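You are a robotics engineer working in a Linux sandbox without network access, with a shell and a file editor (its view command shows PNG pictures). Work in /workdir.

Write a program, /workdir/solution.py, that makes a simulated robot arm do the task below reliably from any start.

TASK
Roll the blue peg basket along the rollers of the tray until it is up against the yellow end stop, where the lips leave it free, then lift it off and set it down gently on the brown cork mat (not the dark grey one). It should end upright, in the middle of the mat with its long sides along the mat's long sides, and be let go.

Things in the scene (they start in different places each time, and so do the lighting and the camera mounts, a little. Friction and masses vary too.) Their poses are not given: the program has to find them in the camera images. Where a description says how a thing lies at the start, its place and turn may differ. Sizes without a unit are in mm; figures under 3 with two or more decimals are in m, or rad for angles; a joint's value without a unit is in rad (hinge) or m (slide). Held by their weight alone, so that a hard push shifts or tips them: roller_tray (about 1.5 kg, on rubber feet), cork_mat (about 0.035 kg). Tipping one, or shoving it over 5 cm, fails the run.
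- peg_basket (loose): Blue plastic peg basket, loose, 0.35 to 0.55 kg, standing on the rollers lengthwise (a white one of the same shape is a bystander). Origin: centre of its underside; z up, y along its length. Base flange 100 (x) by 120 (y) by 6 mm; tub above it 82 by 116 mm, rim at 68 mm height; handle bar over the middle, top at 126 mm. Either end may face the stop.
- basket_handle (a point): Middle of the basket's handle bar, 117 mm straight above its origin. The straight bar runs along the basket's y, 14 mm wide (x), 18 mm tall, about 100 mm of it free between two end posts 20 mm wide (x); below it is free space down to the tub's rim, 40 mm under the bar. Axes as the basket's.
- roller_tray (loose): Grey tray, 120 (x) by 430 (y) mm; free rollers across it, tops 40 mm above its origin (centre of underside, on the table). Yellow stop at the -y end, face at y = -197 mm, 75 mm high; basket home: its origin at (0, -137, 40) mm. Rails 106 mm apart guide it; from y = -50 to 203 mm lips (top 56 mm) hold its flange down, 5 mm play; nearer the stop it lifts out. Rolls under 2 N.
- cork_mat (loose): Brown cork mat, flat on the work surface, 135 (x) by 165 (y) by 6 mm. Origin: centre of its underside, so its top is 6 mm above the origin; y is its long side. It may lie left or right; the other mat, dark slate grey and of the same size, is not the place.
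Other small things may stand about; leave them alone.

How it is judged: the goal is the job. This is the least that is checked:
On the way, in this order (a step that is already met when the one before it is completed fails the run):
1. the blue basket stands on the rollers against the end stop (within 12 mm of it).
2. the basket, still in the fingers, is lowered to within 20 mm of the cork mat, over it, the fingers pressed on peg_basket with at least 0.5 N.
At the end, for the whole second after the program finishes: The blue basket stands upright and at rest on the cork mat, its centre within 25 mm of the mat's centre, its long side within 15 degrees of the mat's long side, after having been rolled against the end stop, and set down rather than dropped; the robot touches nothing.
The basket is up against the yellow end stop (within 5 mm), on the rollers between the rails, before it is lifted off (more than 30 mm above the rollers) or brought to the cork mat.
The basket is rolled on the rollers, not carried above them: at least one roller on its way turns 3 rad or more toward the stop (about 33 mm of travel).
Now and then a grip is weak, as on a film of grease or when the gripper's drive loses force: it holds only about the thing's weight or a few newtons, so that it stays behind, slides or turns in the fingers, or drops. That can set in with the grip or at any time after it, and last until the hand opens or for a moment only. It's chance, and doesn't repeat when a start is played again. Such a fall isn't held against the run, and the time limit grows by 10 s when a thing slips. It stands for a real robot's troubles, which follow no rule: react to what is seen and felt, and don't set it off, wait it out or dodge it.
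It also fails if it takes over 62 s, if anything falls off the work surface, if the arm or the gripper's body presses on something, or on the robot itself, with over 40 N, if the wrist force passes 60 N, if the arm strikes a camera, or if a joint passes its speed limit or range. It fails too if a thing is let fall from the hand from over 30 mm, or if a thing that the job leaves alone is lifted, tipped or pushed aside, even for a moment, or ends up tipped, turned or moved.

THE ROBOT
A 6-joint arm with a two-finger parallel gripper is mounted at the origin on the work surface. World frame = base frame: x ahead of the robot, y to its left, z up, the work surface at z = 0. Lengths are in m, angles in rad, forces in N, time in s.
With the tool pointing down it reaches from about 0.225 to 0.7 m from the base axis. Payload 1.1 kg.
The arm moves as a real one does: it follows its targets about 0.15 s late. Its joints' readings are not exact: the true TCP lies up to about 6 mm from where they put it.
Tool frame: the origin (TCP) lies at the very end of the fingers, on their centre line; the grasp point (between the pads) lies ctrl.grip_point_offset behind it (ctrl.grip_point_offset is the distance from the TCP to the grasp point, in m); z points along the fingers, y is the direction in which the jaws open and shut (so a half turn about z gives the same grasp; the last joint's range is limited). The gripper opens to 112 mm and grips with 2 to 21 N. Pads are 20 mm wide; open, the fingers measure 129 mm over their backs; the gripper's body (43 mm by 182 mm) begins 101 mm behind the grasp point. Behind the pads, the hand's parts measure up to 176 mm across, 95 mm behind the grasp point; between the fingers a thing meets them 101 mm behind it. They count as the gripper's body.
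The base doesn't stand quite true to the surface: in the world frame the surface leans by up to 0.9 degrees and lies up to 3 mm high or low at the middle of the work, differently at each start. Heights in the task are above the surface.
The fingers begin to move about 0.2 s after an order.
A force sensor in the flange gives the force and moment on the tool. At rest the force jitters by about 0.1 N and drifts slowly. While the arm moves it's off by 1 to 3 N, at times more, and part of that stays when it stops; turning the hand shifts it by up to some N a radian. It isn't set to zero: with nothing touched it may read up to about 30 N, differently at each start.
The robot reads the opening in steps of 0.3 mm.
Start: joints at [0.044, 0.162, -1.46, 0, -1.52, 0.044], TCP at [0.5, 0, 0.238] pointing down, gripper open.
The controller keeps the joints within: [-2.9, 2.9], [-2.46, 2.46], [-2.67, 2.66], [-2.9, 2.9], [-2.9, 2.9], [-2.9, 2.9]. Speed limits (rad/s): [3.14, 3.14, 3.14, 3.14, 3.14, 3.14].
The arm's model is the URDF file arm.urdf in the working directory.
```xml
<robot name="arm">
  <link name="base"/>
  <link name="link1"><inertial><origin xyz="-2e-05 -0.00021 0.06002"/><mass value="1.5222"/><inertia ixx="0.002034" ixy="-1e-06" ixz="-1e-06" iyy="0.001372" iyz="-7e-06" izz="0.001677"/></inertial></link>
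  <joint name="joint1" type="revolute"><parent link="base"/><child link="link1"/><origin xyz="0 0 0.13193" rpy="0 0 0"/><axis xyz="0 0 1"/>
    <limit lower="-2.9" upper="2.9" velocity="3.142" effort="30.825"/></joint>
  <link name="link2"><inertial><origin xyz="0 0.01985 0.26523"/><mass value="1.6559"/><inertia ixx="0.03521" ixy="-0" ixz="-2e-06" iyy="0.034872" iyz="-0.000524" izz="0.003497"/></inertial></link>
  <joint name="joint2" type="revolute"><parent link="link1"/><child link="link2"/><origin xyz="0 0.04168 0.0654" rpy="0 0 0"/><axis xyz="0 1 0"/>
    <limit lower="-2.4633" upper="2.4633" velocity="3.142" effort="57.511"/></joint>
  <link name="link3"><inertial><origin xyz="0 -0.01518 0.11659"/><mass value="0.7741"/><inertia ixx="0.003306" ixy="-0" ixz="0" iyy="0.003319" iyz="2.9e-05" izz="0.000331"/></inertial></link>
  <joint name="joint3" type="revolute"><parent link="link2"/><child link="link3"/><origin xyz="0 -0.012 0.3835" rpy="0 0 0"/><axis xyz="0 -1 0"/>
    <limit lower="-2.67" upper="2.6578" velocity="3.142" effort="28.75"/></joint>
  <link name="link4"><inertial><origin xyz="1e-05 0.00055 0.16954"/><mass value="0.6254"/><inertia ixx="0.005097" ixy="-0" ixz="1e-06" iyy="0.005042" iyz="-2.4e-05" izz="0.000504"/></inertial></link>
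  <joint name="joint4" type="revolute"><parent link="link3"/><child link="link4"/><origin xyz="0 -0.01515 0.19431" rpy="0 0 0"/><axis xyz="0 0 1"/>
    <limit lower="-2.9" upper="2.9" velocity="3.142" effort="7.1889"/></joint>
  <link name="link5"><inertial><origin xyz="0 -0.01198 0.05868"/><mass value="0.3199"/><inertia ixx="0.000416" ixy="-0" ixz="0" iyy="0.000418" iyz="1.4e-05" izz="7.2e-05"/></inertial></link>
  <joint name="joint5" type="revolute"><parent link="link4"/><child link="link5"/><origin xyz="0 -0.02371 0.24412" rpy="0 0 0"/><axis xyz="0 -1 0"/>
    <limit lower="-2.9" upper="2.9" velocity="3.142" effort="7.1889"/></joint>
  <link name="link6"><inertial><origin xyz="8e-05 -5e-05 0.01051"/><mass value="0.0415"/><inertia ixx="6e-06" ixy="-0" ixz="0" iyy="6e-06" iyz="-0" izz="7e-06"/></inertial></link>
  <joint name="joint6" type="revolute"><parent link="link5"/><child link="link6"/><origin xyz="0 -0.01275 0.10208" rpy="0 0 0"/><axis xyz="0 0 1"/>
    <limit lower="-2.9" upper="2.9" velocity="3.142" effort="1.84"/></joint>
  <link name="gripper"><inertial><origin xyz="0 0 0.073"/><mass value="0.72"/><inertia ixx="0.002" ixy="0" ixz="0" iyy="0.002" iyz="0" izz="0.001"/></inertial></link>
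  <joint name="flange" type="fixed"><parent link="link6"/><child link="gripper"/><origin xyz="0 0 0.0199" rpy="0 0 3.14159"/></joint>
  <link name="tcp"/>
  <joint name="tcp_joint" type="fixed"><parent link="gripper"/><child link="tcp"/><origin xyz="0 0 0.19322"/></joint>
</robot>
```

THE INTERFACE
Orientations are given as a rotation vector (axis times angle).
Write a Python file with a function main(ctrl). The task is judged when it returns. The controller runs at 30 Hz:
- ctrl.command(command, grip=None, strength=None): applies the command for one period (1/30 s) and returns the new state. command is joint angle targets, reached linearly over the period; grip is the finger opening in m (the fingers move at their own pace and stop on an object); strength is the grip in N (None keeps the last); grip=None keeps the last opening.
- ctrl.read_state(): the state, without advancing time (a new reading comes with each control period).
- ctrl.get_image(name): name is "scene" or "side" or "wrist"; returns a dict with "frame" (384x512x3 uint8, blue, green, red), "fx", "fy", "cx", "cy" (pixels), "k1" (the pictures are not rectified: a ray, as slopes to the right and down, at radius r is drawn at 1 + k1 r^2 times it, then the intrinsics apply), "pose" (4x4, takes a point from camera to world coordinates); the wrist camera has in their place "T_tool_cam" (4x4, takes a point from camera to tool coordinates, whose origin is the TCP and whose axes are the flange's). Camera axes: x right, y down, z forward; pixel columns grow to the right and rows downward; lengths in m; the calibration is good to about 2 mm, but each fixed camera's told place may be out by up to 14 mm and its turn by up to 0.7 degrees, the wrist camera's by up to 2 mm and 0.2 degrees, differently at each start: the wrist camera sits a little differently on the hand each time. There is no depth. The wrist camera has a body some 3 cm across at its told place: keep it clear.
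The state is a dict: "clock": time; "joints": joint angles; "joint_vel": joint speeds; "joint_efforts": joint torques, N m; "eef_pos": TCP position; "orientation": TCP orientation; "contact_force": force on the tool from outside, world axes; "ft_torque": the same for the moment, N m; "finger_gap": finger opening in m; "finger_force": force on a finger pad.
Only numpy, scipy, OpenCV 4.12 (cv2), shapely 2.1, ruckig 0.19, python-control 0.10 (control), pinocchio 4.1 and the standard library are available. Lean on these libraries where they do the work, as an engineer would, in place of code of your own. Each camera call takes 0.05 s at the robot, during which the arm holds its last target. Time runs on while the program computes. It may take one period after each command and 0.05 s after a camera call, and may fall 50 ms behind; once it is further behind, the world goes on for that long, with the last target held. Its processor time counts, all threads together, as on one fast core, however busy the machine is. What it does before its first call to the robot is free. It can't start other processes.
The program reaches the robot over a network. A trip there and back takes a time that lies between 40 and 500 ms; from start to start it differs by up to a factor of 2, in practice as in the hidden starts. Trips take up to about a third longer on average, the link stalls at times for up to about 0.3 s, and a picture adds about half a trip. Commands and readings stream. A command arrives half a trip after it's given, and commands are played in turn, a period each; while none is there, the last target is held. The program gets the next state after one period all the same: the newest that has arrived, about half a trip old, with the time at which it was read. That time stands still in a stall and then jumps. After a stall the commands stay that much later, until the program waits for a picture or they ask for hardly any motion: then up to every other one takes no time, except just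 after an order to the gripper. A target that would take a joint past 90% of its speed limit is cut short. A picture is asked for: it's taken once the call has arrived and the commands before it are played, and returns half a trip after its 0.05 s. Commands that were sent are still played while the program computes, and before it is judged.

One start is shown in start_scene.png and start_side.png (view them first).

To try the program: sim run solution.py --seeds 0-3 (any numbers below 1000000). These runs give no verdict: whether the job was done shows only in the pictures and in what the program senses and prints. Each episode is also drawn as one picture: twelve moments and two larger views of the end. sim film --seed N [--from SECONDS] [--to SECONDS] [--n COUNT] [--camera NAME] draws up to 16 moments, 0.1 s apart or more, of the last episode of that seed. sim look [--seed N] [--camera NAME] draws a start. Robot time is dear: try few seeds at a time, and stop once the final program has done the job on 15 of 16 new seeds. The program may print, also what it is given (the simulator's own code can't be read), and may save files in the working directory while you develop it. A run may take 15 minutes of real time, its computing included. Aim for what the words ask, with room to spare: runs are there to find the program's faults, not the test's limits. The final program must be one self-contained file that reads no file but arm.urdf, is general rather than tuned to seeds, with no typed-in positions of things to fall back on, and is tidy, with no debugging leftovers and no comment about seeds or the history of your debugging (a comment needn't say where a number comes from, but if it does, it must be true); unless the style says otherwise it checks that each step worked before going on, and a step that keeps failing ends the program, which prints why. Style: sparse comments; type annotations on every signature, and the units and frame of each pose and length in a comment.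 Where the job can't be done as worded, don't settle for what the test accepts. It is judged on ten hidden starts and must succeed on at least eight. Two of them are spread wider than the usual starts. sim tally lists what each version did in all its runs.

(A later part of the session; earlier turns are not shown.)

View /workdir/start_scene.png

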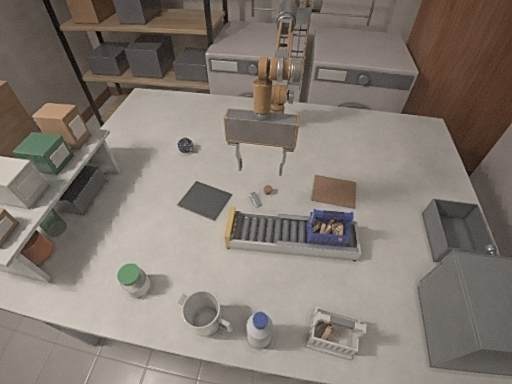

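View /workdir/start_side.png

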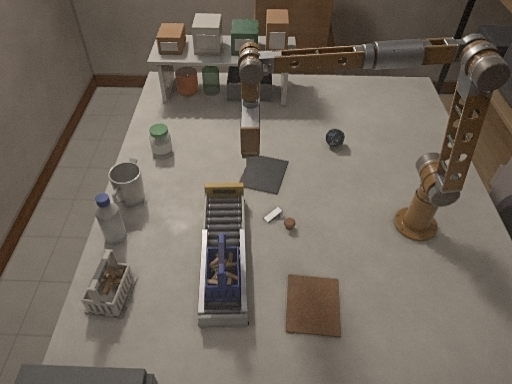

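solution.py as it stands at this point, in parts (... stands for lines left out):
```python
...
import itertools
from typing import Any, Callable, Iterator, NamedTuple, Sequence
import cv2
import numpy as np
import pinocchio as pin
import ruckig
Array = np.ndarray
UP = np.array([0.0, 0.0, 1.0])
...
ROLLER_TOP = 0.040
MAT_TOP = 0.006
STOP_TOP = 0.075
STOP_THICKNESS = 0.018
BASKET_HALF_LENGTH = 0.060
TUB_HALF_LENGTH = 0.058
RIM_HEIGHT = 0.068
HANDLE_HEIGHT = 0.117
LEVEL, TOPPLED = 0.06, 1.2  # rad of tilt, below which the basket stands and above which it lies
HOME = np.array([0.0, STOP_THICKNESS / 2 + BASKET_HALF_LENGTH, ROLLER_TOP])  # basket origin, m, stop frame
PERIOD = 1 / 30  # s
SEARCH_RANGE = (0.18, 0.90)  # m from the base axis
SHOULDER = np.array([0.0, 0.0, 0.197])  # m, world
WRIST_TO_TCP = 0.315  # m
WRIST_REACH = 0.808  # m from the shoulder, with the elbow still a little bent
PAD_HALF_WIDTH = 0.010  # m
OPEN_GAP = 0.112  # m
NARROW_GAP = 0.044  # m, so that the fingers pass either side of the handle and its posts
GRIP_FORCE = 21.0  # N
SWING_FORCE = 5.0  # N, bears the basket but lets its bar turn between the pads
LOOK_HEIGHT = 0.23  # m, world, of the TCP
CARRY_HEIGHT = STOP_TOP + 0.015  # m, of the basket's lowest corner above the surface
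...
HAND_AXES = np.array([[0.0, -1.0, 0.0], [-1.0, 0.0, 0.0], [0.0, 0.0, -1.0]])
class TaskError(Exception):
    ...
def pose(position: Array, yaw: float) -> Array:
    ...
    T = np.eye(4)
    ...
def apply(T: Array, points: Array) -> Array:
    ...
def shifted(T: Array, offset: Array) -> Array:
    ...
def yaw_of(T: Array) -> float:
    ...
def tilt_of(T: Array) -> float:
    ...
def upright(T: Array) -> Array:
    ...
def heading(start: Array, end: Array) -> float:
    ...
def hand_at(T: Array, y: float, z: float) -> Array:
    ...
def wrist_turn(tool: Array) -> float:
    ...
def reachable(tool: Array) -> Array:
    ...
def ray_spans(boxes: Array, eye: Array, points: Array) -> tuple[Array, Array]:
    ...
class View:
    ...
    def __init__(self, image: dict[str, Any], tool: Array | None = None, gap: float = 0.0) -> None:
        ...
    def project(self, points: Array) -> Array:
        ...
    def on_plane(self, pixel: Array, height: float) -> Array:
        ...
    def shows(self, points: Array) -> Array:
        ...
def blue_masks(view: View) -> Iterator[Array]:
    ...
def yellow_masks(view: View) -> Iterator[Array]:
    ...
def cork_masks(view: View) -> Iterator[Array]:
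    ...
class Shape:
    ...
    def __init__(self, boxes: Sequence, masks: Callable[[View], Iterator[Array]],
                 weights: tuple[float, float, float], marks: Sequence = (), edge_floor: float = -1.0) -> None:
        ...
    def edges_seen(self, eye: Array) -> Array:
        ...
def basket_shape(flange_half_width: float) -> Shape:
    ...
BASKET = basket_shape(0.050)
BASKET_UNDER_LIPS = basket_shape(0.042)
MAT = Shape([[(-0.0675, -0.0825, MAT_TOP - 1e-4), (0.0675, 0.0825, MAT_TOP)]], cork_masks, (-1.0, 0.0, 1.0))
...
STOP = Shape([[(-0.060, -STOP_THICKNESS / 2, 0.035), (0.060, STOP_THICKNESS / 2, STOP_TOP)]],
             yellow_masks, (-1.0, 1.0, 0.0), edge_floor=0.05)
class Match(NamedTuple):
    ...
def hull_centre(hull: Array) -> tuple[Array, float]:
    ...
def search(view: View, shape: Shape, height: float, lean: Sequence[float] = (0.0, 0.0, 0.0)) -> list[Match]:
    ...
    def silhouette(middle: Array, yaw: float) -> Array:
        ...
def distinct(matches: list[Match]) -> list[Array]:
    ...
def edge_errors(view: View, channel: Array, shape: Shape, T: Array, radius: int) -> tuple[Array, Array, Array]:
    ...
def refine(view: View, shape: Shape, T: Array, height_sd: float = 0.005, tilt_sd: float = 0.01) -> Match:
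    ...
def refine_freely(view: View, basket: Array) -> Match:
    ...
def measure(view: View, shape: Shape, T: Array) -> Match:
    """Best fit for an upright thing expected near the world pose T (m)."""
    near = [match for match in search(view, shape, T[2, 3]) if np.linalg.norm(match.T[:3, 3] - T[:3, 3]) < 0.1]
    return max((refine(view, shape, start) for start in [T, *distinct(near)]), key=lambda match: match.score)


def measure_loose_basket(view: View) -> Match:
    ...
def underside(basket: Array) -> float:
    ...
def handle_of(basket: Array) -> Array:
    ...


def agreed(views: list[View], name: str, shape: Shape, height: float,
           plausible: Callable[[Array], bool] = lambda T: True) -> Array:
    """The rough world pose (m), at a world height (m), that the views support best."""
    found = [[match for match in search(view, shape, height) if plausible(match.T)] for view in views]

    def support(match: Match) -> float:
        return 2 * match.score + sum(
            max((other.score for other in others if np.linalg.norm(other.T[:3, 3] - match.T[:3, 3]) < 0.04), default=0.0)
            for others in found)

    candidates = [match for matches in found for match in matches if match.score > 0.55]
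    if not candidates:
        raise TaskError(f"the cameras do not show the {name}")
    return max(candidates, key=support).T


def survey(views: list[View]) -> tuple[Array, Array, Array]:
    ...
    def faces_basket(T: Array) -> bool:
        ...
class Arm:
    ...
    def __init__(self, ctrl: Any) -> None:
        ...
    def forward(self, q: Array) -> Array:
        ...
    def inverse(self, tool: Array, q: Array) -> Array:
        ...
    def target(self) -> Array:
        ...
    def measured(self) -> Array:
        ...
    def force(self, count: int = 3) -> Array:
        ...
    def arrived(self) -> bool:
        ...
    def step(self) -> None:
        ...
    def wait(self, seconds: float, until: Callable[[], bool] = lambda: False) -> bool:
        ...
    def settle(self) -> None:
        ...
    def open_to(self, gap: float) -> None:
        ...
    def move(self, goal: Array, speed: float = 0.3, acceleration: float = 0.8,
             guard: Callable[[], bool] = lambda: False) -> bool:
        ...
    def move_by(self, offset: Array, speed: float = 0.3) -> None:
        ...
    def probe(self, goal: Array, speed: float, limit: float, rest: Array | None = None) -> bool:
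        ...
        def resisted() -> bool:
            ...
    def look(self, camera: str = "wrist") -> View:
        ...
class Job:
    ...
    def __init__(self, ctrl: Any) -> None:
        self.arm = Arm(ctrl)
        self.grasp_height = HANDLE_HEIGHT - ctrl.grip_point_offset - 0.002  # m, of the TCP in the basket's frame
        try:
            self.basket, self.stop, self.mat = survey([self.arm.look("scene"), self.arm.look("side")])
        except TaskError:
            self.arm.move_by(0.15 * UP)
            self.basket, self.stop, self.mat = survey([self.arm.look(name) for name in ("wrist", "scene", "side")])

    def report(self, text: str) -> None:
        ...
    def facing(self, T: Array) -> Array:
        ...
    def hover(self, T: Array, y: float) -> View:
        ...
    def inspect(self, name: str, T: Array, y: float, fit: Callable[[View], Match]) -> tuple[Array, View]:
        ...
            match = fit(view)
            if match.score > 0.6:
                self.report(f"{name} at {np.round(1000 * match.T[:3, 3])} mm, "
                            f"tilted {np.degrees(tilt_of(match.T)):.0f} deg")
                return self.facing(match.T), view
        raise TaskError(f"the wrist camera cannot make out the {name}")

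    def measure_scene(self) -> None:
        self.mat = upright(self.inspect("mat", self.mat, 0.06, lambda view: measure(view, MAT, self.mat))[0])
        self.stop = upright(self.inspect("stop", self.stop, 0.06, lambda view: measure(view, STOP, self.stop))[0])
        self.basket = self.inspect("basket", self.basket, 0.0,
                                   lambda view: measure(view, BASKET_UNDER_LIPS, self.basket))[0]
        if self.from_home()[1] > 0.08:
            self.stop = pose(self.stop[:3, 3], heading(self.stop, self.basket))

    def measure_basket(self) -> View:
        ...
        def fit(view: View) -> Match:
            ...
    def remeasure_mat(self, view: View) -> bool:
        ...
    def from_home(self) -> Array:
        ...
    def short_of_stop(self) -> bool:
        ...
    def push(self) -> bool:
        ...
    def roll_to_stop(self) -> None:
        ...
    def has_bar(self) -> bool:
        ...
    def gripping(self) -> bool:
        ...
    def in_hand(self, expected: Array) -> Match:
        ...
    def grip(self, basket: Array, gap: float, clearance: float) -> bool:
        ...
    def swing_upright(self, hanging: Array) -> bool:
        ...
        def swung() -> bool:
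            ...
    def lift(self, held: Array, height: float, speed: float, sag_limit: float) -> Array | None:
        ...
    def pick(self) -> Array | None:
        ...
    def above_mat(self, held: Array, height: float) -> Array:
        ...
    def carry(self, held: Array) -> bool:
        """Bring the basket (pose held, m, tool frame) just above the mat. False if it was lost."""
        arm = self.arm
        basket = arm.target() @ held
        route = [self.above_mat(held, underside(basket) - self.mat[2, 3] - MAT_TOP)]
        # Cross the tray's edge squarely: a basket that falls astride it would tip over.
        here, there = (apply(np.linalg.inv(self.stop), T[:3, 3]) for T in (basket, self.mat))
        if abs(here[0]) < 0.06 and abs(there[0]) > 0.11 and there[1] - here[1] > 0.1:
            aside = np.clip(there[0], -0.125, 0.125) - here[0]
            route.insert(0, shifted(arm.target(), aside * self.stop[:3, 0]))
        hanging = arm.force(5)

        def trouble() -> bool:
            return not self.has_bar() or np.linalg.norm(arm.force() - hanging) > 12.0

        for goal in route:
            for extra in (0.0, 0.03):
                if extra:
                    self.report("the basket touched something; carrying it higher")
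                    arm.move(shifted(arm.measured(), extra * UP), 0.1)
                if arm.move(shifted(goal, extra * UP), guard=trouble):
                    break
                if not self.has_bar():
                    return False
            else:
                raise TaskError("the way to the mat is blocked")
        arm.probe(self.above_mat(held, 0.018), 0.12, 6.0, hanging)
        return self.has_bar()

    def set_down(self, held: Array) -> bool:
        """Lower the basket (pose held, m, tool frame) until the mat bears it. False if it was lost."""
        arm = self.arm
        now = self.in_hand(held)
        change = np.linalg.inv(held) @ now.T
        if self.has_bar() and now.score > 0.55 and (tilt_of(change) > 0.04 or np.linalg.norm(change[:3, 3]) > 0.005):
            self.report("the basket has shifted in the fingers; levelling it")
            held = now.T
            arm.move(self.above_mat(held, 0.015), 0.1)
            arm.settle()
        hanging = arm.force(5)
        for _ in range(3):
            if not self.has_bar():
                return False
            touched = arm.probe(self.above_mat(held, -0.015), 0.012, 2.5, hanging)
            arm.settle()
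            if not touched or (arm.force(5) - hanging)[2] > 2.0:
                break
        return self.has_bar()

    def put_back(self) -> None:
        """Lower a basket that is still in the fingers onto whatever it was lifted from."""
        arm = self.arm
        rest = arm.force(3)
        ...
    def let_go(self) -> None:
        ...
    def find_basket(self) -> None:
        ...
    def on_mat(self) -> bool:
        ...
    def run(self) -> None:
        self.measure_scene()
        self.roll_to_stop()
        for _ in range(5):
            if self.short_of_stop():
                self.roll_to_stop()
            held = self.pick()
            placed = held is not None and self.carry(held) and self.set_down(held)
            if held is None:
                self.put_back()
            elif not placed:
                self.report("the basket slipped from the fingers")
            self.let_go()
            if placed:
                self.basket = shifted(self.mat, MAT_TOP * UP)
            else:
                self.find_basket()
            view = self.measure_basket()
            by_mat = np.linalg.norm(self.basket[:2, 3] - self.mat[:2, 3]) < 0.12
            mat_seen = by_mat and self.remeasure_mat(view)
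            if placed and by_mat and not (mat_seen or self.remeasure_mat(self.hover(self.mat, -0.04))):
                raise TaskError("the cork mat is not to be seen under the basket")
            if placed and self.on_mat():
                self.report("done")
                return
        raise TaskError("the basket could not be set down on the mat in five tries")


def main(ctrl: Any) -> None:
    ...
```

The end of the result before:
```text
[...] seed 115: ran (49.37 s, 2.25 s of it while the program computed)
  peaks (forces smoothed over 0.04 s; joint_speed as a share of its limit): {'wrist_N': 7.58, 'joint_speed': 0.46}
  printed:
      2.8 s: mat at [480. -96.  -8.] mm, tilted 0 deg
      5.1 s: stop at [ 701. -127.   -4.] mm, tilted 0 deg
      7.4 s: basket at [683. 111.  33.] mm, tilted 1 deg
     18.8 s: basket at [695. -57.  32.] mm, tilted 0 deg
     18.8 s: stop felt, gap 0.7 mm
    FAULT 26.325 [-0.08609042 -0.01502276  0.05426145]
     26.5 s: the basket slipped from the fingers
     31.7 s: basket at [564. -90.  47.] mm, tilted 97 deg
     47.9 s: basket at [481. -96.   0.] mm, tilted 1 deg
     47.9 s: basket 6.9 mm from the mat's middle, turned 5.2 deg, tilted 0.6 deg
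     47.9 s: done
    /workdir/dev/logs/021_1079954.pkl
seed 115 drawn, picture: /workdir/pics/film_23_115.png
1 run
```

```bash
cd /workdir; python3 - <<'E'
s=open('solution.py').read()
def rep(a,b):
    global s
    assert s.count(a)==1,(s.count(a),a)
    s=s.replace(a,b)
rep("""    near = [match for match in search(view, shape, T[2, 3]) if np.linalg.norm(match.T[:3, 3] - T[:3, 3]) < 0.1]
""","""    near = [match for match in search(view, shape, T[2, 3])
            if match.score > 0.5 and np.linalg.norm(match.T[:3, 3] - T[:3, 3]) < 0.1]
""")
rep("""        try:
            self.basket, self.stop, self.mat = survey([self.arm.look("scene"), self.arm.look("side")])
        except TaskError:
            self.arm.move_by(0.15 * UP)
            self.basket, self.stop, self.mat = survey([self.arm.look(name) for name in ("wrist", "scene", "side")])
""","""        self.basket: Array
        self.stop: Array
        self.mat: Array
""")
rep("""    def measure_scene(self) -> None:
""","""    def measure_scene(self, cameras: Sequence[str]) -> None:
        self.basket, self.stop, self.mat = survey([self.arm.look(name) for name in cameras])
""")
rep("""        self.measure_scene()
""","""        lookout = shifted(self.arm.target(), 0.15 * UP)
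        try:
            self.measure_scene(("scene", "side"))
        except TaskError as error:
            self.report(f"{error}; looking again from higher up")
            self.arm.move(lookout)
            self.measure_scene(("wrist", "scene", "side"))
""")
a=s.index("    def support(");b=s.index("    candidates = ")
s=s[:a]+'''    def support(match: Match) -> float:
        echoes = ([other.score for other in others if np.linalg.norm(other.T[:3, 3] - match.T[:3, 3]) < 0.04]
                  for others in found)
        return 2 * match.score + sum(max(scores, default=0.0) for scores in echoes)

'''+s[b:]
rep("""            view = self.measure_basket()
            by_mat = np.linalg.norm(self.basket[:2, 3] - self.mat[:2, 3]) < 0.12
            mat_seen = by_mat and self.remeasure_mat(view)
            if placed and by_mat and not (mat_seen or self.remeasure_mat(self.hover(self.mat, -0.04))):
                raise TaskError("the cork mat is not to be seen under the basket")
""","""            view = self.measure_basket()
            if np.linalg.norm(self.basket[:2, 3] - self.mat[:2, 3]) < 0.15:
                if not self.remeasure_mat(view) and placed and not self.remeasure_mat(self.hover(self.mat, -0.04)):
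                    raise TaskError("the cork mat is not to be seen under the basket")
""")
rep("""        if abs(here[0]) < 0.06""","""        if abs(here[0]) < 0.06""")
rep("""        hanging = arm.force(5)

        def trouble() -> bool:
            return not self.has_bar() or np.linalg.norm(arm.force() - hanging) > 12.0

        for goal in route:
            for extra in (0.0, 0.03):
                if extra:
                    self.report("the basket touched something; carrying it higher")
                    arm.move(shifted(arm.measured(), extra * UP), 0.1)
                if arm.move(shifted(goal, extra * UP), guard=trouble):
                    break
                if not self.has_bar():
                    return False
            else:
                raise TaskError("the way to the mat is blocked")
""","""        hanging = arm.force(5)

        def trouble() -> bool:
            return not self.has_bar() or np.linalg.norm(arm.force() - hanging) > 12.0

        for goal in route:
            if not arm.move(goal, guard=trouble) and self.has_bar():
                self.report("the basket touched something; carrying it higher")
                arm.move(shifted(arm.measured(), 0.03 * UP), 0.1)
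                arm.settle()
                if not arm.move(shifted(goal, 0.03 * UP), guard=trouble) and self.has_bar():
                    raise TaskError("the way to the mat is blocked")
            if not self.has_bar():
                return False
""")
open('solution.py','w').write(s)
E
cat > dev/kin.py <<'E'
import sys;sys.path.insert(0,'.')
import solution as V,numpy as np
class C:
    grip_point_offset=.0115
    def __init__(s):s.q=np.array([0.044,0.162,-1.46,0,-1.52,0.044]);s.v=0
    def read_state(s):return dict(joints=s.q,joint_vel=np.zeros(6),contact_force=np.zeros(3),finger_gap=.014,finger_force=21,clock=0)
    def command(s,q,grip=None,strength=None):s.v=max(s.v,np.abs(q-s.q).max()*30);s.q=q.copy();return s.read_state()
r=np.random.default_rng(0);vs=[];bad=0;flip=0
for k in range(300):
    c=C();j=V.Job(c);a=j.arm;a.look=lambda *x:None;a.open_to=lambda g:None;j.report=lambda t:None
    tray=V.pose(np.array([r.uniform(.42,.74),r.uniform(-.22,.2),0]),r.uniform(-.4,.4));j.stop=tray@V.pose(np.array([0,-.206,0]),0)
    j.basket=tray@V.pose(np.array([0,r.uniform(0,.14),.04]),0);j.mat=V.pose(np.array([r.uniform(.27,.58),r.uniform(-.38,.38),0]),r.uniform(-1.5,1.5))
    try:
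        j.hover(j.mat,.06);j.hover(j.stop,.06);j.hover(j.basket,0);j.push();j.basket=j.stop@V.pose(V.HOME,0);j.hover(j.basket,0)
        j.grip(j.basket,.044,.04);a.move_by(.05*V.UP,.15);held=np.linalg.inv(V.hand_at(np.eye(4),0,j.grasp_height));j.carry(held);j.let_go();j.hover(j.mat,0)
        flip+=j.facing(j.mat)[:3,1]@j.stop[:3,1]<0
    except V.TaskError as e:bad+=1;print(e,tray[:2,3],j.mat[:2,3])
    vs.append(c.v)
print(bad,flip,np.percentile(vs,[50,90,99,100]))
E
python3 dev/kin.py; awk 'length>120{print FILENAME": "FNR}' solution.py; sed -n '/^class Job/,$p' solution.py
```

```text
0 41 [1.40646426 1.86919294 2.13526504 2.23613415]
class Job:
    """The steps of the task. basket, stop and mat are the latest world poses (m) of those things."""

    def __init__(self, ctrl: Any) -> None:
        self.arm = Arm(ctrl)
        self.grasp_height = HANDLE_HEIGHT - ctrl.grip_point_offset - 0.002  # m, of the TCP in the basket's frame
        self.basket: Array
        self.stop: Array
        self.mat: Array

    def report(self, text: str) -> None:
        print(f"{self.arm.state['clock']:5.1f} s: {text}")

    def facing(self, T: Array) -> Array:
        """The world pose T (m) or its half-turned twin: the one like the tray's, if the last joint allows."""
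        twins = sorted([T, T @ pose(np.zeros(3), np.pi)], key=lambda twin: -twin[:3, 1] @ self.stop[:3, 1])
        return twins[0] if abs(wrist_turn(hand_at(twins[0], 0.0, 0.0))) < 2.7 else twins[1]

    def hover(self, T: Array, y: float) -> View:
        """Wrist picture from above the world pose T (m), with the TCP y (m) along its y axis."""
        self.arm.gap = OPEN_GAP
        self.arm.move(hand_at(upright(self.facing(T)), y, LOOK_HEIGHT - T[2, 3]))
        return self.arm.look()

    def inspect(self, name: str, T: Array, y: float, fit: Callable[[View], Match]) -> tuple[Array, View]:
        """World pose (m) of a thing near the world pose T, from a hover y (m) along T's y axis."""
        for retreat in (0.0, 0.03, -0.03):
            view = self.hover(T, y + retreat)
            match = fit(view)
            if match.score > 0.6:
                self.report(f"{name} at {np.round(1000 * match.T[:3, 3])} mm, "
                            f"tilted {np.degrees(tilt_of(match.T)):.0f} deg")
                return self.facing(match.T), view
        raise TaskError(f"the wrist camera cannot make out the {name}")

    def measure_scene(self, cameras: Sequence[str]) -> None:
        self.basket, self.stop, self.mat = survey([self.arm.look(name) for name in cameras])
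        self.mat = upright(self.inspect("mat", self.mat, 0.06, lambda view: measure(view, MAT, self.mat))[0])
        self.stop = upright(self.inspect("stop", self.stop, 0.06, lambda view: measure(view, STOP, self.stop))[0])
        self.basket = self.inspect("basket", self.basket, 0.0,
                                   lambda view: measure(view, BASKET_UNDER_LIPS, self.basket))[0]
        if self.from_home()[1] > 0.08:
            self.stop = pose(self.stop[:3, 3], heading(self.stop, self.basket))

    def measure_basket(self) -> View:
        """Measure the basket near its last pose, and with it the stop if it stands there."""

        def fit(view: View) -> Match:
            level, free = measure(view, BASKET, upright(self.basket)), refine_freely(view, self.basket)
            match = free if free.score > level.score and tilt_of(free.T) > 0.04 else level
            return match if match.score > 0.7 else max(match, measure_loose_basket(view), key=lambda m: m.score)

        middle = pose(apply(self.basket, BASKET.middle), yaw_of(self.basket))
        self.basket, view = self.inspect("basket", middle, 0.0, fit)
        if np.linalg.norm(self.from_home()[:2]) < 0.05:
            stop = refine(view, STOP, self.stop, 0.002, 0.005)
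            if stop.score > 0.6:
                self.stop = pose(stop.T[:3, 3], yaw_of(self.stop))
        return view

    def remeasure_mat(self, view: View) -> bool:
        """Follow the mat, which a falling basket may have shifted. False if the view does not show it."""
        view.blockers.append((self.basket, BASKET.boxes))
        match = measure(view, MAT, self.mat)
        if match.score > 0.75:
            self.mat = upright(match.T)
        return match.score > 0.75

    def from_home(self) -> Array:
        """The basket's offset (m, tray axes) from its place against the stop."""
        return apply(np.linalg.inv(self.stop), self.basket[:3, 3]) - HOME

    def short_of_stop(self) -> bool:
        """Whether the basket stands on the rollers with a gap to the stop."""
        x, y, z = self.from_home()
        return abs(x) < 0.012 and 0.003 < y < 0.3 and abs(z) < 0.010 and tilt_of(self.basket) < LEVEL

    def push(self) -> bool:
        """Push the basket low on its end wall, so that it rests on the rollers. True if the stop was felt."""
        arm = self.arm
        start, home = pose(self.basket[:3, 3], yaw_of(self.stop)), self.stop @ pose(HOME, 0.0)
        # TCP in the basket's frame, m: y when touching the wall, z to push and z to clear the handle.
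        touch, low, high = TUB_HALF_LENGTH + PAD_HALF_WIDTH, RIM_HEIGHT - 0.018, HANDLE_HEIGHT + 0.035
        arm.gap = NARROW_GAP
        arm.move(hand_at(start, touch + 0.012, high))
        arm.open_to(NARROW_GAP)
        felt = False
        if not (arm.probe(hand_at(start, touch + 0.012, low), 0.12, 8.0)
                or arm.probe(hand_at(start, touch - 0.002, low), 0.03, 8.0)
                or arm.probe(hand_at(home, touch + 0.008, low), 0.09, 8.0)):
            arm.wait(0.2)
            felt = arm.probe(hand_at(home, touch - 0.012, low), 0.008, 3.0)
        pushed = apply(np.linalg.inv(start), arm.target()[:3, 3])[1] - touch
        self.basket = shifted(start, min(pushed, 0.0) * start[:3, 1])
        arm.move_by(0.008 * start[:3, 1], 0.05)
        arm.move_by((high - low) * UP)
        return felt

    def roll_to_stop(self) -> None:
        for _ in range(3):
            felt = self.push()
            self.measure_basket()
            gap = self.from_home()[1]
            self.report(f"stop {'felt' if felt else 'not felt'}, gap {1000 * gap:.1f} mm")
            if gap < (0.003 if felt else 0.0015):
                return
        raise TaskError("the basket does not come up against the stop")

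    def has_bar(self) -> bool:
        return 0.008 < self.arm.state["finger_gap"] < 0.026

    def gripping(self) -> bool:
        return self.has_bar() and self.arm.state["finger_force"] > 0.5 * GRIP_FORCE

    def in_hand(self, expected: Array) -> Match:
        """The basket's pose in the tool frame (m), fitted from the expected one."""
        view = self.arm.look()
        starts = (shifted(view.tool @ expected, -sag * UP) for sag in (0.0, 0.012))
        match = max((refine_freely(view, start) for start in starts), key=lambda m: m.score)
        return Match(np.linalg.inv(view.tool) @ match.T, match.score)

    def grip(self, basket: Array, gap: float, clearance: float) -> bool:
        """Come down on the handle of the basket (world pose) from clearance (m), open by gap (m), and grip."""
        arm = self.arm
        arm.gap = gap
        arm.move(hand_at(basket, 0.0, self.grasp_height + clearance))
        arm.open_to(gap)
        if arm.probe(hand_at(basket, 0.0, self.grasp_height), 0.08, 8.0):
            return False
        arm.gap = 0.0
        return arm.wait(1.5, self.gripping)

    def swing_upright(self, hanging: Array) -> bool:
        """Lift a toppled basket by its bar and let it swing; hanging is a level world pose (m) with that bar."""
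        arm = self.arm
        if not self.grip(hanging, 0.032, 0.09):
            return False
        # It swings only once it is in the air, since its flange would sweep a mat away.
        if arm.probe(shifted(arm.target(), (self.mat[2, 3] + 0.06 - hanging[2, 3]) * UP), 0.1, 15.0):
            return False

        def swung() -> bool:
            return arm.state["finger_gap"] < 0.016

        for strength in np.linspace(0.6 * GRIP_FORCE, SWING_FORCE, 8):
            arm.strength = float(strength)
            if arm.wait(0.25, swung):
                break
        arm.wait(0.5, swung)
        arm.strength = GRIP_FORCE
        return arm.wait(1.0, lambda: self.gripping() and swung())

    def lift(self, held: Array, height: float, speed: float, sag_limit: float) -> Array | None:
        """Lift by height (m) at speed (m/s). The basket's new pose in the tool frame (m).

        None if it jams, or sinks in the fingers by over sag_limit (m) from its pose held.
        """
        arm = self.arm
        rest = arm.force(5)
        if not arm.move(shifted(arm.target(), height * UP), speed, 0.8,
                        lambda: not self.gripping() or (rest - arm.force())[2] > 14.0):
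            self.report("the basket jams" if self.gripping() else "the grip has gone weak")
            return None
        now = self.in_hand(held)
        if not self.gripping() or now.score < 0.55 or (handle_of(now.T) - handle_of(held))[2] > sag_limit:
            self.report("the basket does not come along")
            return None
        return now.T

    def pick(self) -> Array | None:
        """Take the basket up to carrying height. Its pose in the tool frame (m), or None if that failed."""
        arm = self.arm
        toppled = tilt_of(self.basket) > TOPPLED
        basket = self.basket
        if toppled or tilt_of(basket) < LEVEL:
            basket = pose(handle_of(basket) - HANDLE_HEIGHT * UP, yaw_of(basket))
        if not (self.swing_upright(basket) if toppled else self.grip(basket, NARROW_GAP, 0.04)):
            self.report("no firm grip on the handle")
            return None
        held = np.linalg.inv(hand_at(np.eye(4), 0.0, self.grasp_height))
        held = self.lift(held, 0.012, 0.04, 0.015 if toppled else 0.005)
        if held is None:
            return None
        near = np.linalg.norm(basket[:2, 3] - self.mat[:2, 3]) < 0.03
        level = max(self.stop[2, 3], self.mat[2, 3]) + (0.03 if near else CARRY_HEIGHT)
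        return self.lift(held, max(level - underside(arm.target() @ held), 0.0), 0.15, 0.003)

    def above_mat(self, held: Array, height: float) -> Array:
        """World tool pose that has the basket (pose held, tool frame) height (m) above the mat's middle."""
        return shifted(self.facing(self.mat), (MAT_TOP + height) * UP) @ np.linalg.inv(held)

    def carry(self, held: Array) -> bool:
        """Bring the basket (pose held, m, tool frame) just above the mat. False if it was lost."""
        arm = self.arm
        basket = arm.target() @ held
        route = [self.above_mat(held, underside(basket) - self.mat[2, 3] - MAT_TOP)]
        # Cross the tray's edge squarely: a basket that falls astride it would tip over.
        here, there = (apply(np.linalg.inv(self.stop), T[:3, 3]) for T in (basket, self.mat))
        if abs(here[0]) < 0.06 and abs(there[0]) > 0.11 and there[1] - here[1] > 0.1:
            aside = np.clip(there[0], -0.125, 0.125) - here[0]
            route.insert(0, shifted(arm.target(), aside * self.stop[:3, 0]))
        hanging = arm.force(5)

        def trouble() -> bool:
            return not self.has_bar() or np.linalg.norm(arm.force() - hanging) > 12.0

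        for goal in route:
            if not arm.move(goal, guard=trouble) and self.has_bar():
                self.report("the basket touched something; carrying it higher")
                arm.move(shifted(arm.measured(), 0.03 * UP), 0.1)
                arm.settle()
                if not arm.move(shifted(goal, 0.03 * UP), guard=trouble) and self.has_bar():
                    raise TaskError("the way to the mat is blocked")
            if not self.has_bar():
                return False
        arm.probe(self.above_mat(held, 0.018), 0.12, 6.0, hanging)
        return self.has_bar()

    def set_down(self, held: Array) -> bool:
        """Lower the basket (pose held, m, tool frame) until the mat bears it. False if it was lost."""
        arm = self.arm
        now = self.in_hand(held)
        change = np.linalg.inv(held) @ now.T
        if self.has_bar() and now.score > 0.55 and (tilt_of(change) > 0.04 or np.linalg.norm(change[:3, 3]) > 0.005):
            self.report("the basket has shifted in the fingers; levelling it")
            held = now.T
            arm.move(self.above_mat(held, 0.015), 0.1)
            arm.settle()
        hanging = arm.force(5)
        for _ in range(3):
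            if not self.has_bar():
                return False
            touched = arm.probe(self.above_mat(held, -0.015), 0.012, 2.5, hanging)
            arm.settle()
            if not touched or (arm.force(5) - hanging)[2] > 2.0:
                break
        return self.has_bar()

    def put_back(self) -> None:
        """Lower a basket that is still in the fingers onto whatever it was lifted from."""
        arm = self.arm
        rest = arm.force(3)
        floor = max(underside(self.basket), self.mat[2, 3]) + self.grasp_height
        for margin, speed in ((0.015, 0.1), (-0.005, 0.02)):
            depth = arm.target()[2, 3] - floor - margin
            if depth > 0.0 and self.has_bar() and arm.probe(shifted(arm.target(), -depth * UP), speed, 6.0, rest):
                return

    def let_go(self) -> None:
        arm = self.arm
        arm.open_to(NARROW_GAP)
        arm.move_by(-0.04 * arm.target()[:3, 2], 0.15)

    def find_basket(self) -> None:
        """Find the basket anew, wherever it has fallen."""
        arm = self.arm
        arm.gap = OPEN_GAP
        arm.move_by(max(LOOK_HEIGHT + 0.03 - arm.target()[2, 3], 0.0) * UP)
        wrist = arm.look()
        match = measure_loose_basket(wrist)
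        if match.score > 0.6:
            self.basket = match.T
        else:
            self.basket = agreed([wrist, arm.look("scene"), arm.look("side")], "basket", BASKET, 0.0)

    def on_mat(self) -> bool:
        offset = np.linalg.inv(self.mat) @ self.basket
        miss, turn = np.linalg.norm(offset[:2, 3]), np.arcsin(abs(np.sin(yaw_of(offset))))
        self.report(f"basket {1000 * miss:.1f} mm from the mat's middle, turned {np.degrees(turn):.1f} deg, "
                    f"tilted {np.degrees(tilt_of(offset)):.1f} deg")
        return miss < 0.012 and turn < 0.12 and tilt_of(offset) < LEVEL

    def run(self) -> None:
        lookout = shifted(self.arm.target(), 0.15 * UP)
        try:
            self.measure_scene(("scene", "side"))
        except TaskError as error:
            self.report(f"{error}; looking again from higher up")
            self.arm.move(lookout)
            self.measure_scene(("wrist", "scene", "side"))
        self.roll_to_stop()
        for _ in range(5):
            if self.short_of_stop():
                self.roll_to_stop()
            held = self.pick()
            placed = held is not None and self.carry(held) and self.set_down(held)
            if held is None:
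                self.put_back()
            elif not placed:
                self.report("the basket slipped from the fingers")
            self.let_go()
            if placed:
                self.basket = shifted(self.mat, MAT_TOP * UP)
            else:
                self.find_basket()
            view = self.measure_basket()
            if np.linalg.norm(self.basket[:2, 3] - self.mat[:2, 3]) < 0.15:
                if not self.remeasure_mat(view) and placed and not self.remeasure_mat(self.hover(self.mat, -0.04)):
                    raise TaskError("the cork mat is not to be seen under the basket")
            if placed and self.on_mat():
                self.report("done")
                return
        raise TaskError("the basket could not be set down on the mat in five tries")


def main(ctrl: Any) -> None:
    try:
        Job(ctrl).run()
    except TaskError as error:
        print(f"Gave up: {error}")
```

```bash
cd /workdir; python3 - <<'E'
s=open('solution.py').read()
a=s.index("        floor = max(underside");b=s.index("            if depth > 0.0")
s=s[:a]+'''        # World heights (m) of the bar: where the basket would stand, and where it was gripped.
        standing, gripped = underside(self.basket) + HANDLE_HEIGHT, handle_of(self.basket)[2]
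        for height, speed in ((standing + 0.015, 0.1), (gripped - 0.005, 0.02)):
            depth = arm.target()[2, 3] + HANDLE_HEIGHT - self.grasp_height - height
'''+s[b:]
open('solution.py','w').write(s)
E
sim run solution.py --seeds 2000-2007 | grep -v "drawn\| at \["
```

```text
seed 2000: ran (35.33 s, 0.07 s of it while the program computed)
  peaks (forces smoothed over 0.04 s; joint_speed as a share of its limit): {'wrist_N': 11.36, 'joint_speed': 0.66}
  printed:
     19.2 s: stop felt, gap 0.6 mm
     33.9 s: basket 0.8 mm from the mat's middle, turned 0.4 deg, tilted 0.8 deg
     33.9 s: done
seed 2001: ran (37.1 s, 0.07 s of it while the program computed)
  peaks (forces smoothed over 0.04 s; joint_speed as a share of its limit): {'wrist_N': 6.17, 'joint_speed': 0.61}
  printed:
     20.0 s: stop felt, gap 0.3 mm
     35.7 s: basket 0.4 mm from the mat's middle, turned 0.6 deg, tilted 0.8 deg
     35.7 s: done
seed 2002: ran (34.36 s, 0.12 s of it while the program computed)
  peaks (forces smoothed over 0.04 s; joint_speed as a share of its limit): {'wrist_N': 6.85, 'joint_speed': 0.65}
  printed:
     18.9 s: stop felt, gap 0.1 mm
     32.9 s: basket 0.8 mm from the mat's middle, turned 0.5 deg, tilted 0.6 deg
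     32.9 s: done
seed 2003: ran (34.48 s, 0.12 s of it while the program computed)
  peaks (forces smoothed over 0.04 s; joint_speed as a share of its limit): {'wrist_N': 8.82, 'joint_speed': 0.65}
  printed:
     18.8 s: stop felt, gap 0.1 mm
     33.0 s: basket 0.9 mm from the mat's middle, turned 0.6 deg, tilted 0.5 deg
     33.0 s: done
seed 2004: ran (31.12 s, 0.13 s of it while the program computed)
  peaks (forces smoothed over 0.04 s; joint_speed as a share of its limit): {'wrist_N': 8.38, 'joint_speed': 0.35}
  printed:
     17.4 s: stop felt, gap 0.3 mm
     29.7 s: basket 0.1 mm from the mat's middle, turned 0.5 deg, tilted 0.3 deg
     29.7 s: done
seed 2005: ran (36.01 s, 0.06 s of it while the program computed)
  peaks (forces smoothed over 0.04 s; joint_speed as a share of its limit): {'wrist_N': 7.66, 'joint_speed': 0.65}
  printed:
     19.4 s: stop felt, gap 0.7 mm
     34.6 s: basket 1.1 mm from the mat's middle, turned 0.2 deg, tilted 0.4 deg
     34.6 s: done
seed 2006: ran (33.87 s, 0.13 s of it while the program computed)
  peaks (forces smoothed over 0.04 s; joint_speed as a share of its limit): {'wrist_N': 7.29, 'joint_speed': 0.41}
  printed:
     19.6 s: stop felt, gap -0.1 mm
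     32.5 s: basket 1.5 mm from the mat's middle, turned 0.2 deg, tilted 0.4 deg
     32.5 s: done
seed 2007: ran (32.3 s, 0.07 s of it while the program computed)
  peaks (forces smoothed over 0.04 s; joint_speed as a share of its limit): {'wrist_N': 8.15, 'joint_speed': 0.35}
  printed:
     17.7 s: stop felt, gap 1.5 mm
     30.9 s: basket 0.8 mm from the mat's middle, turned 0.2 deg, tilted 0.2 deg
     30.9 s: done
8 run
```

```bash
cd /workdir; sim run solution.py --seeds 2008-2015 | grep -v "drawn\| at \["
python3 - <<'E'
import cv2,glob,numpy as np
T=[]
for s in range(2000,2016):
    im=cv2.imread(glob.glob(f'pics/film_*_{s}.png')[0])
    t=np.hstack([cv2.resize(im[0:225,0:300],(333,250)),cv2.resize(im[450:675,900:1200],(333,250)),cv2.resize(im[675:,:600],(333,250))]);cv2.putText(t,str(s),(700,20),0,.7,(0,0,255),2);T.append(t)
cv2.imwrite('dev/a.png',np.vstack([np.hstack(T[i:i+2]) for i in range(0,16,2)]))
E
sim tally
```

View /workdir/dev/a.png

```text
seed 2008: ran (33.59 s, 0.07 s of it while the program computed)
  peaks (forces smoothed over 0.04 s; joint_speed as a share of its limit): {'wrist_N': 10.74, 'joint_speed': 0.37}
  printed:
     18.6 s: stop felt, gap -0.3 mm
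     32.2 s: basket 0.5 mm from the mat's middle, turned 0.3 deg, tilted 0.7 deg
     32.2 s: done
seed 2009: ran (34.02 s, 0.07 s of it while the program computed)
  peaks (forces smoothed over 0.04 s; joint_speed as a share of its limit): {'wrist_N': 6.07, 'joint_speed': 0.64}
  printed:
     18.9 s: stop felt, gap -0.5 mm
     32.6 s: basket 0.4 mm from the mat's middle, turned 0.1 deg, tilted 0.7 deg
     32.6 s: done
seed 2010: ran (34.69 s, 0.12 s of it while the program computed)
  peaks (forces smoothed over 0.04 s; joint_speed as a share of its limit): {'wrist_N': 6.9, 'joint_speed': 0.61}
  printed:
     18.8 s: stop felt, gap 0.9 mm
     33.3 s: basket 1.0 mm from the mat's middle, turned 0.1 deg, tilted 0.3 deg
     33.3 s: done
seed 2011: ran (33.62 s, 0.12 s of it while the program computed)
  peaks (forces smoothed over 0.04 s; joint_speed as a share of its limit): {'wrist_N': 5.39, 'joint_speed': 0.65}
  printed:
     18.8 s: stop felt, gap 1.0 mm
     32.2 s: basket 0.7 mm from the mat's middle, turned 0.3 deg, tilted 0.4 deg
     32.2 s: done
seed 2012: ran (35.48 s, 0.07 s of it while the program computed)
  peaks (forces smoothed over 0.04 s; joint_speed as a share of its limit): {'wrist_N': 6.38, 'joint_speed': 0.58}
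  printed:
     19.3 s: stop felt, gap 0.2 mm
     34.1 s: basket 1.3 mm from the mat's middle, turned 0.6 deg, tilted 0.6 deg
     34.1 s: done
seed 2013: ran (34.85 s, 0.13 s of it while the program computed)
  peaks (forces smoothed over 0.04 s; joint_speed as a share of its limit): {'wrist_N': 5.79, 'joint_speed': 0.63}
  printed:
     19.7 s: stop felt, gap 0.3 mm
     33.4 s: basket 0.5 mm from the mat's middle, turned 0.3 deg, tilted 1.0 deg
     33.4 s: done
seed 2014: ran (32.53 s, 0.07 s of it while the program computed)
  peaks (forces smoothed over 0.04 s; joint_speed as a share of its limit): {'wrist_N': 10.25, 'joint_speed': 0.31}
  printed:
     18.2 s: stop felt, gap -0.3 mm
     31.1 s: basket 1.6 mm from the mat's middle, turned 0.2 deg, tilted 0.4 deg
     31.1 s: done
seed 2015: ran (31.52 s, 0.12 s of it while the program computed)
  peaks (forces smoothed over 0.04 s; joint_speed as a share of its limit): {'wrist_N': 6.04, 'joint_speed': 0.41}
  printed:
     17.6 s: stop felt, gap 2.7 mm
     30.1 s: basket 1.6 mm from the mat's middle, turned 0.6 deg, tilted 1.0 deg
     30.1 s: done
8 run
version 1, dev/probe.py: 1 runs, on seeds 3; peak wrist force 1 N, highest fall 0 mm, largest shift of a thing to be left alone 0 mm
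version 2, dev/rec.py: 10 runs, on seeds 3,5,18,37,100-105; peak wrist force 12 N, highest fall 0 mm, largest shift of a thing to be left alone 0 mm
version 3, dev/f_stay.py: 1 runs, on seeds 110; peak wrist force 14 N, highest fall 0 mm, largest shift of a thing to be left alone 0 mm
version 4, dev/f_table.py: 1 runs, on seeds 102; peak wrist force 6 N, highest fall 56 mm, largest shift of a thing to be left alone 8 mm
version 5, dev/f_edge.py: 1 runs, on seeds 111; peak wrist force 7 N, highest fall 21 mm, largest shift of a thing to be left alone 0 mm
version 6, dev/f_weak.py: 2 runs, on seeds 113; peak wrist force 7 N, highest fall 3 mm, largest shift of a thing to be left alone 0 mm
version 7, dev/f_edge2.py: 1 runs, on seeds 112; peak wrist force 14 N, highest fall 8 mm, largest shift of a thing to be left alone 0 mm
version 8, dev/f_edge3.py: 1 runs, on seeds 114; peak wrist force 6 N, highest fall 7 mm, largest shift of a thing to be left alone 0 mm
version 9, dev/f_topple.py: 5 runs, on seeds 114-115; peak wrist force 8 N, highest fall 26 mm, largest shift of a thing to be left alone 0 mm
version 10, solution.py as it stands: 16 runs, on seeds 2000-2015; peak wrist force 11 N, highest fall 0 mm, largest shift of a thing to be left alone 0 mm
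```

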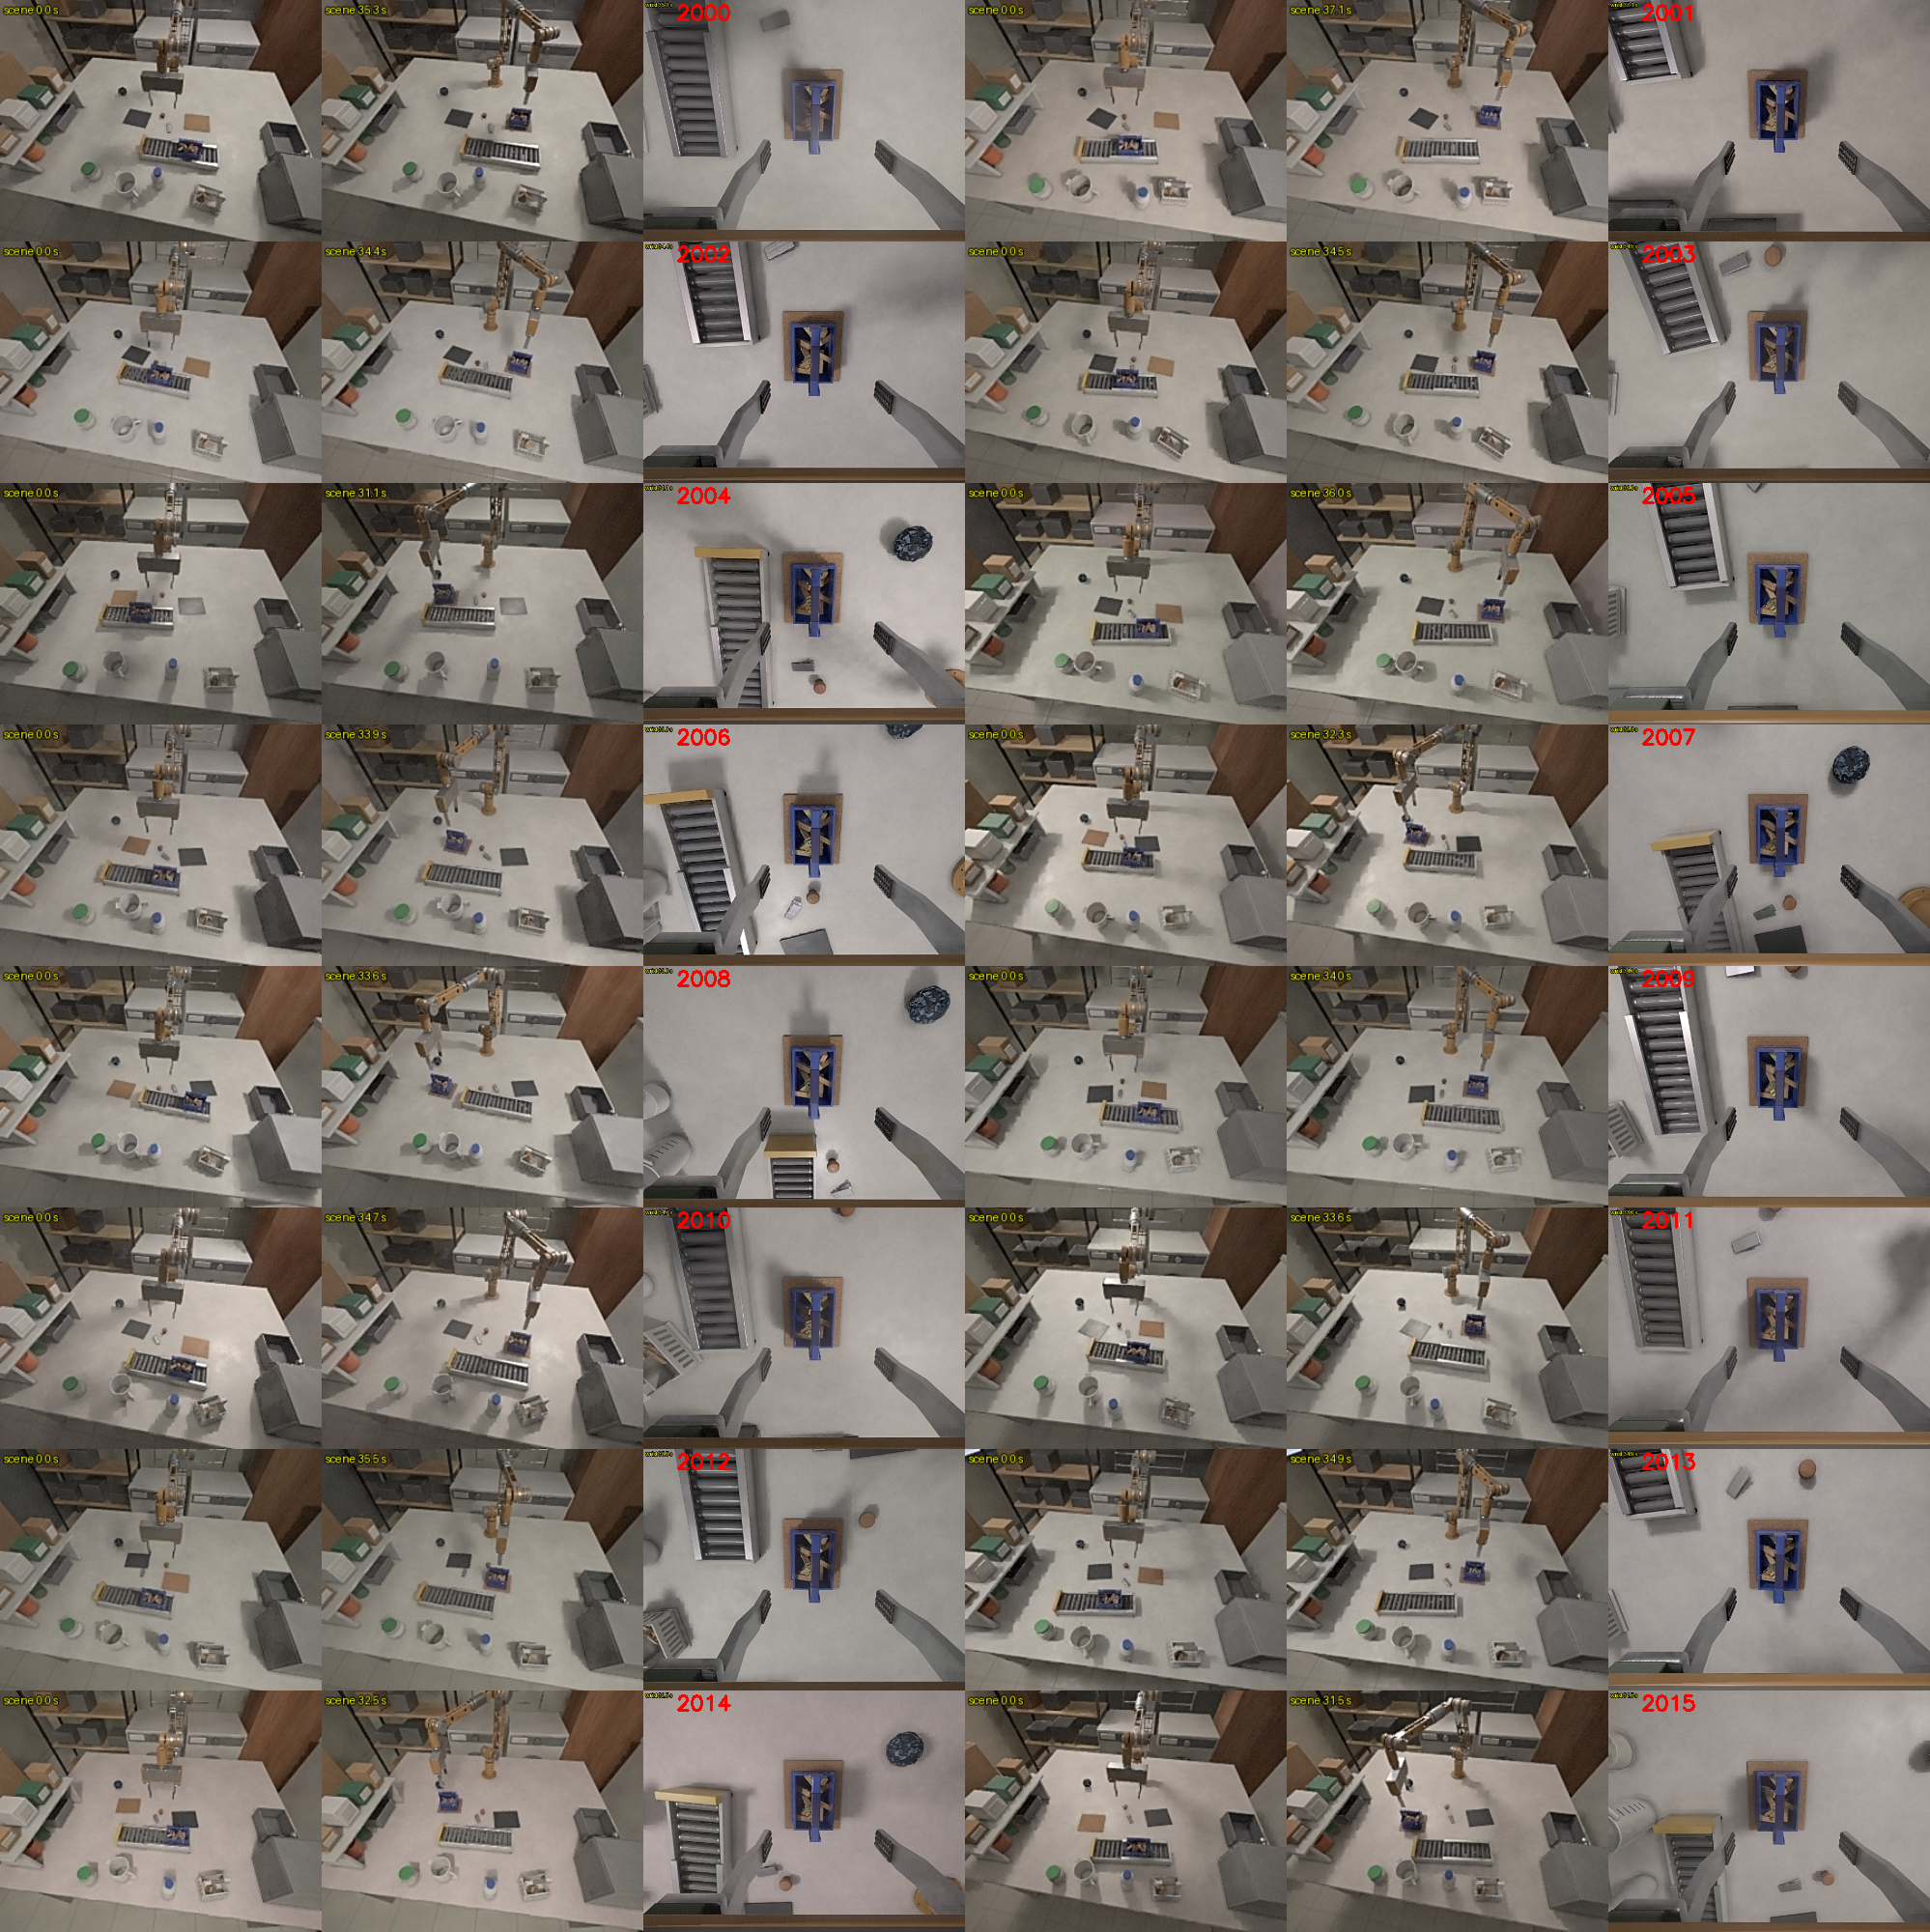

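```bash
cd /workdir; sim film --seed 2015 --from 16.5 --to 20.5 --n 4 --camera wrist
python3 - <<'E'
import sys,ast;sys.path.insert(0,'.')
exec(open('dev/kin.py').read().split('r=np.random')[0])
for up in(.012,.05):
    j=V.Job(C());a=j.arm;j.basket=V.pose(np.array([.6,-.1,.04]),0);g=V.hand_at(j.basket,0,j.grasp_height)
    a.move(V.shifted(g,up*V.UP));j.put_back();print('put back ends',round(1e3*(a.target()-g)[2,3],1),'mm from grasp height')
t=ast.parse(open('solution.py').read())
print('unannotated:',[f.name for f in ast.walk(t) if isinstance(f,ast.FunctionDef) and (f.returns is None or any(a.annotation is None and a.arg!='self' for a in f.args.args))])
E
grep -nic "seed\|debug" solution.py; wc -l solution.py
```

View /workdir/pics/part_8_2015.png

```text
picture: /workdir/pics/part_8_2015.png
put back ends -5.0 mm from grasp height
put back ends -5.0 mm from grasp height
unannotated: []
0
890 solution.py
```

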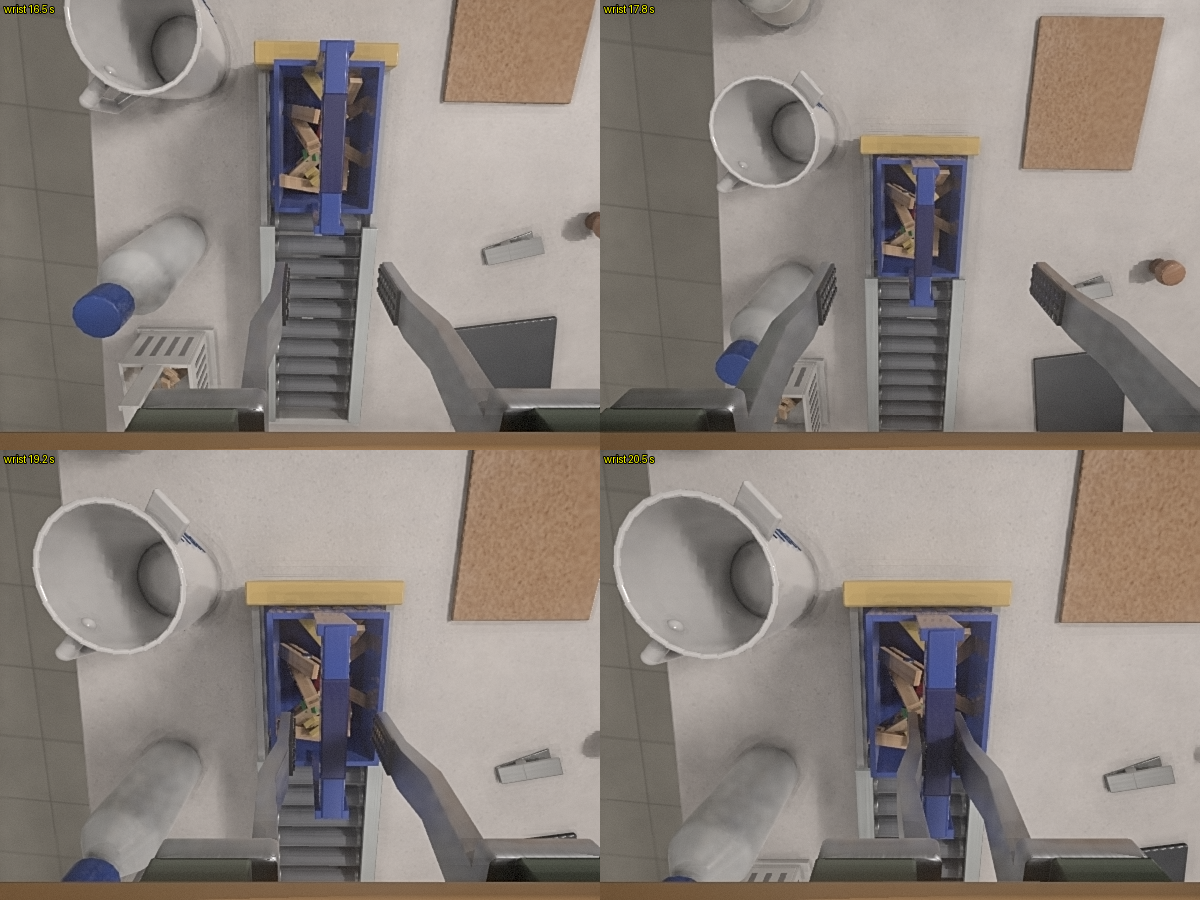

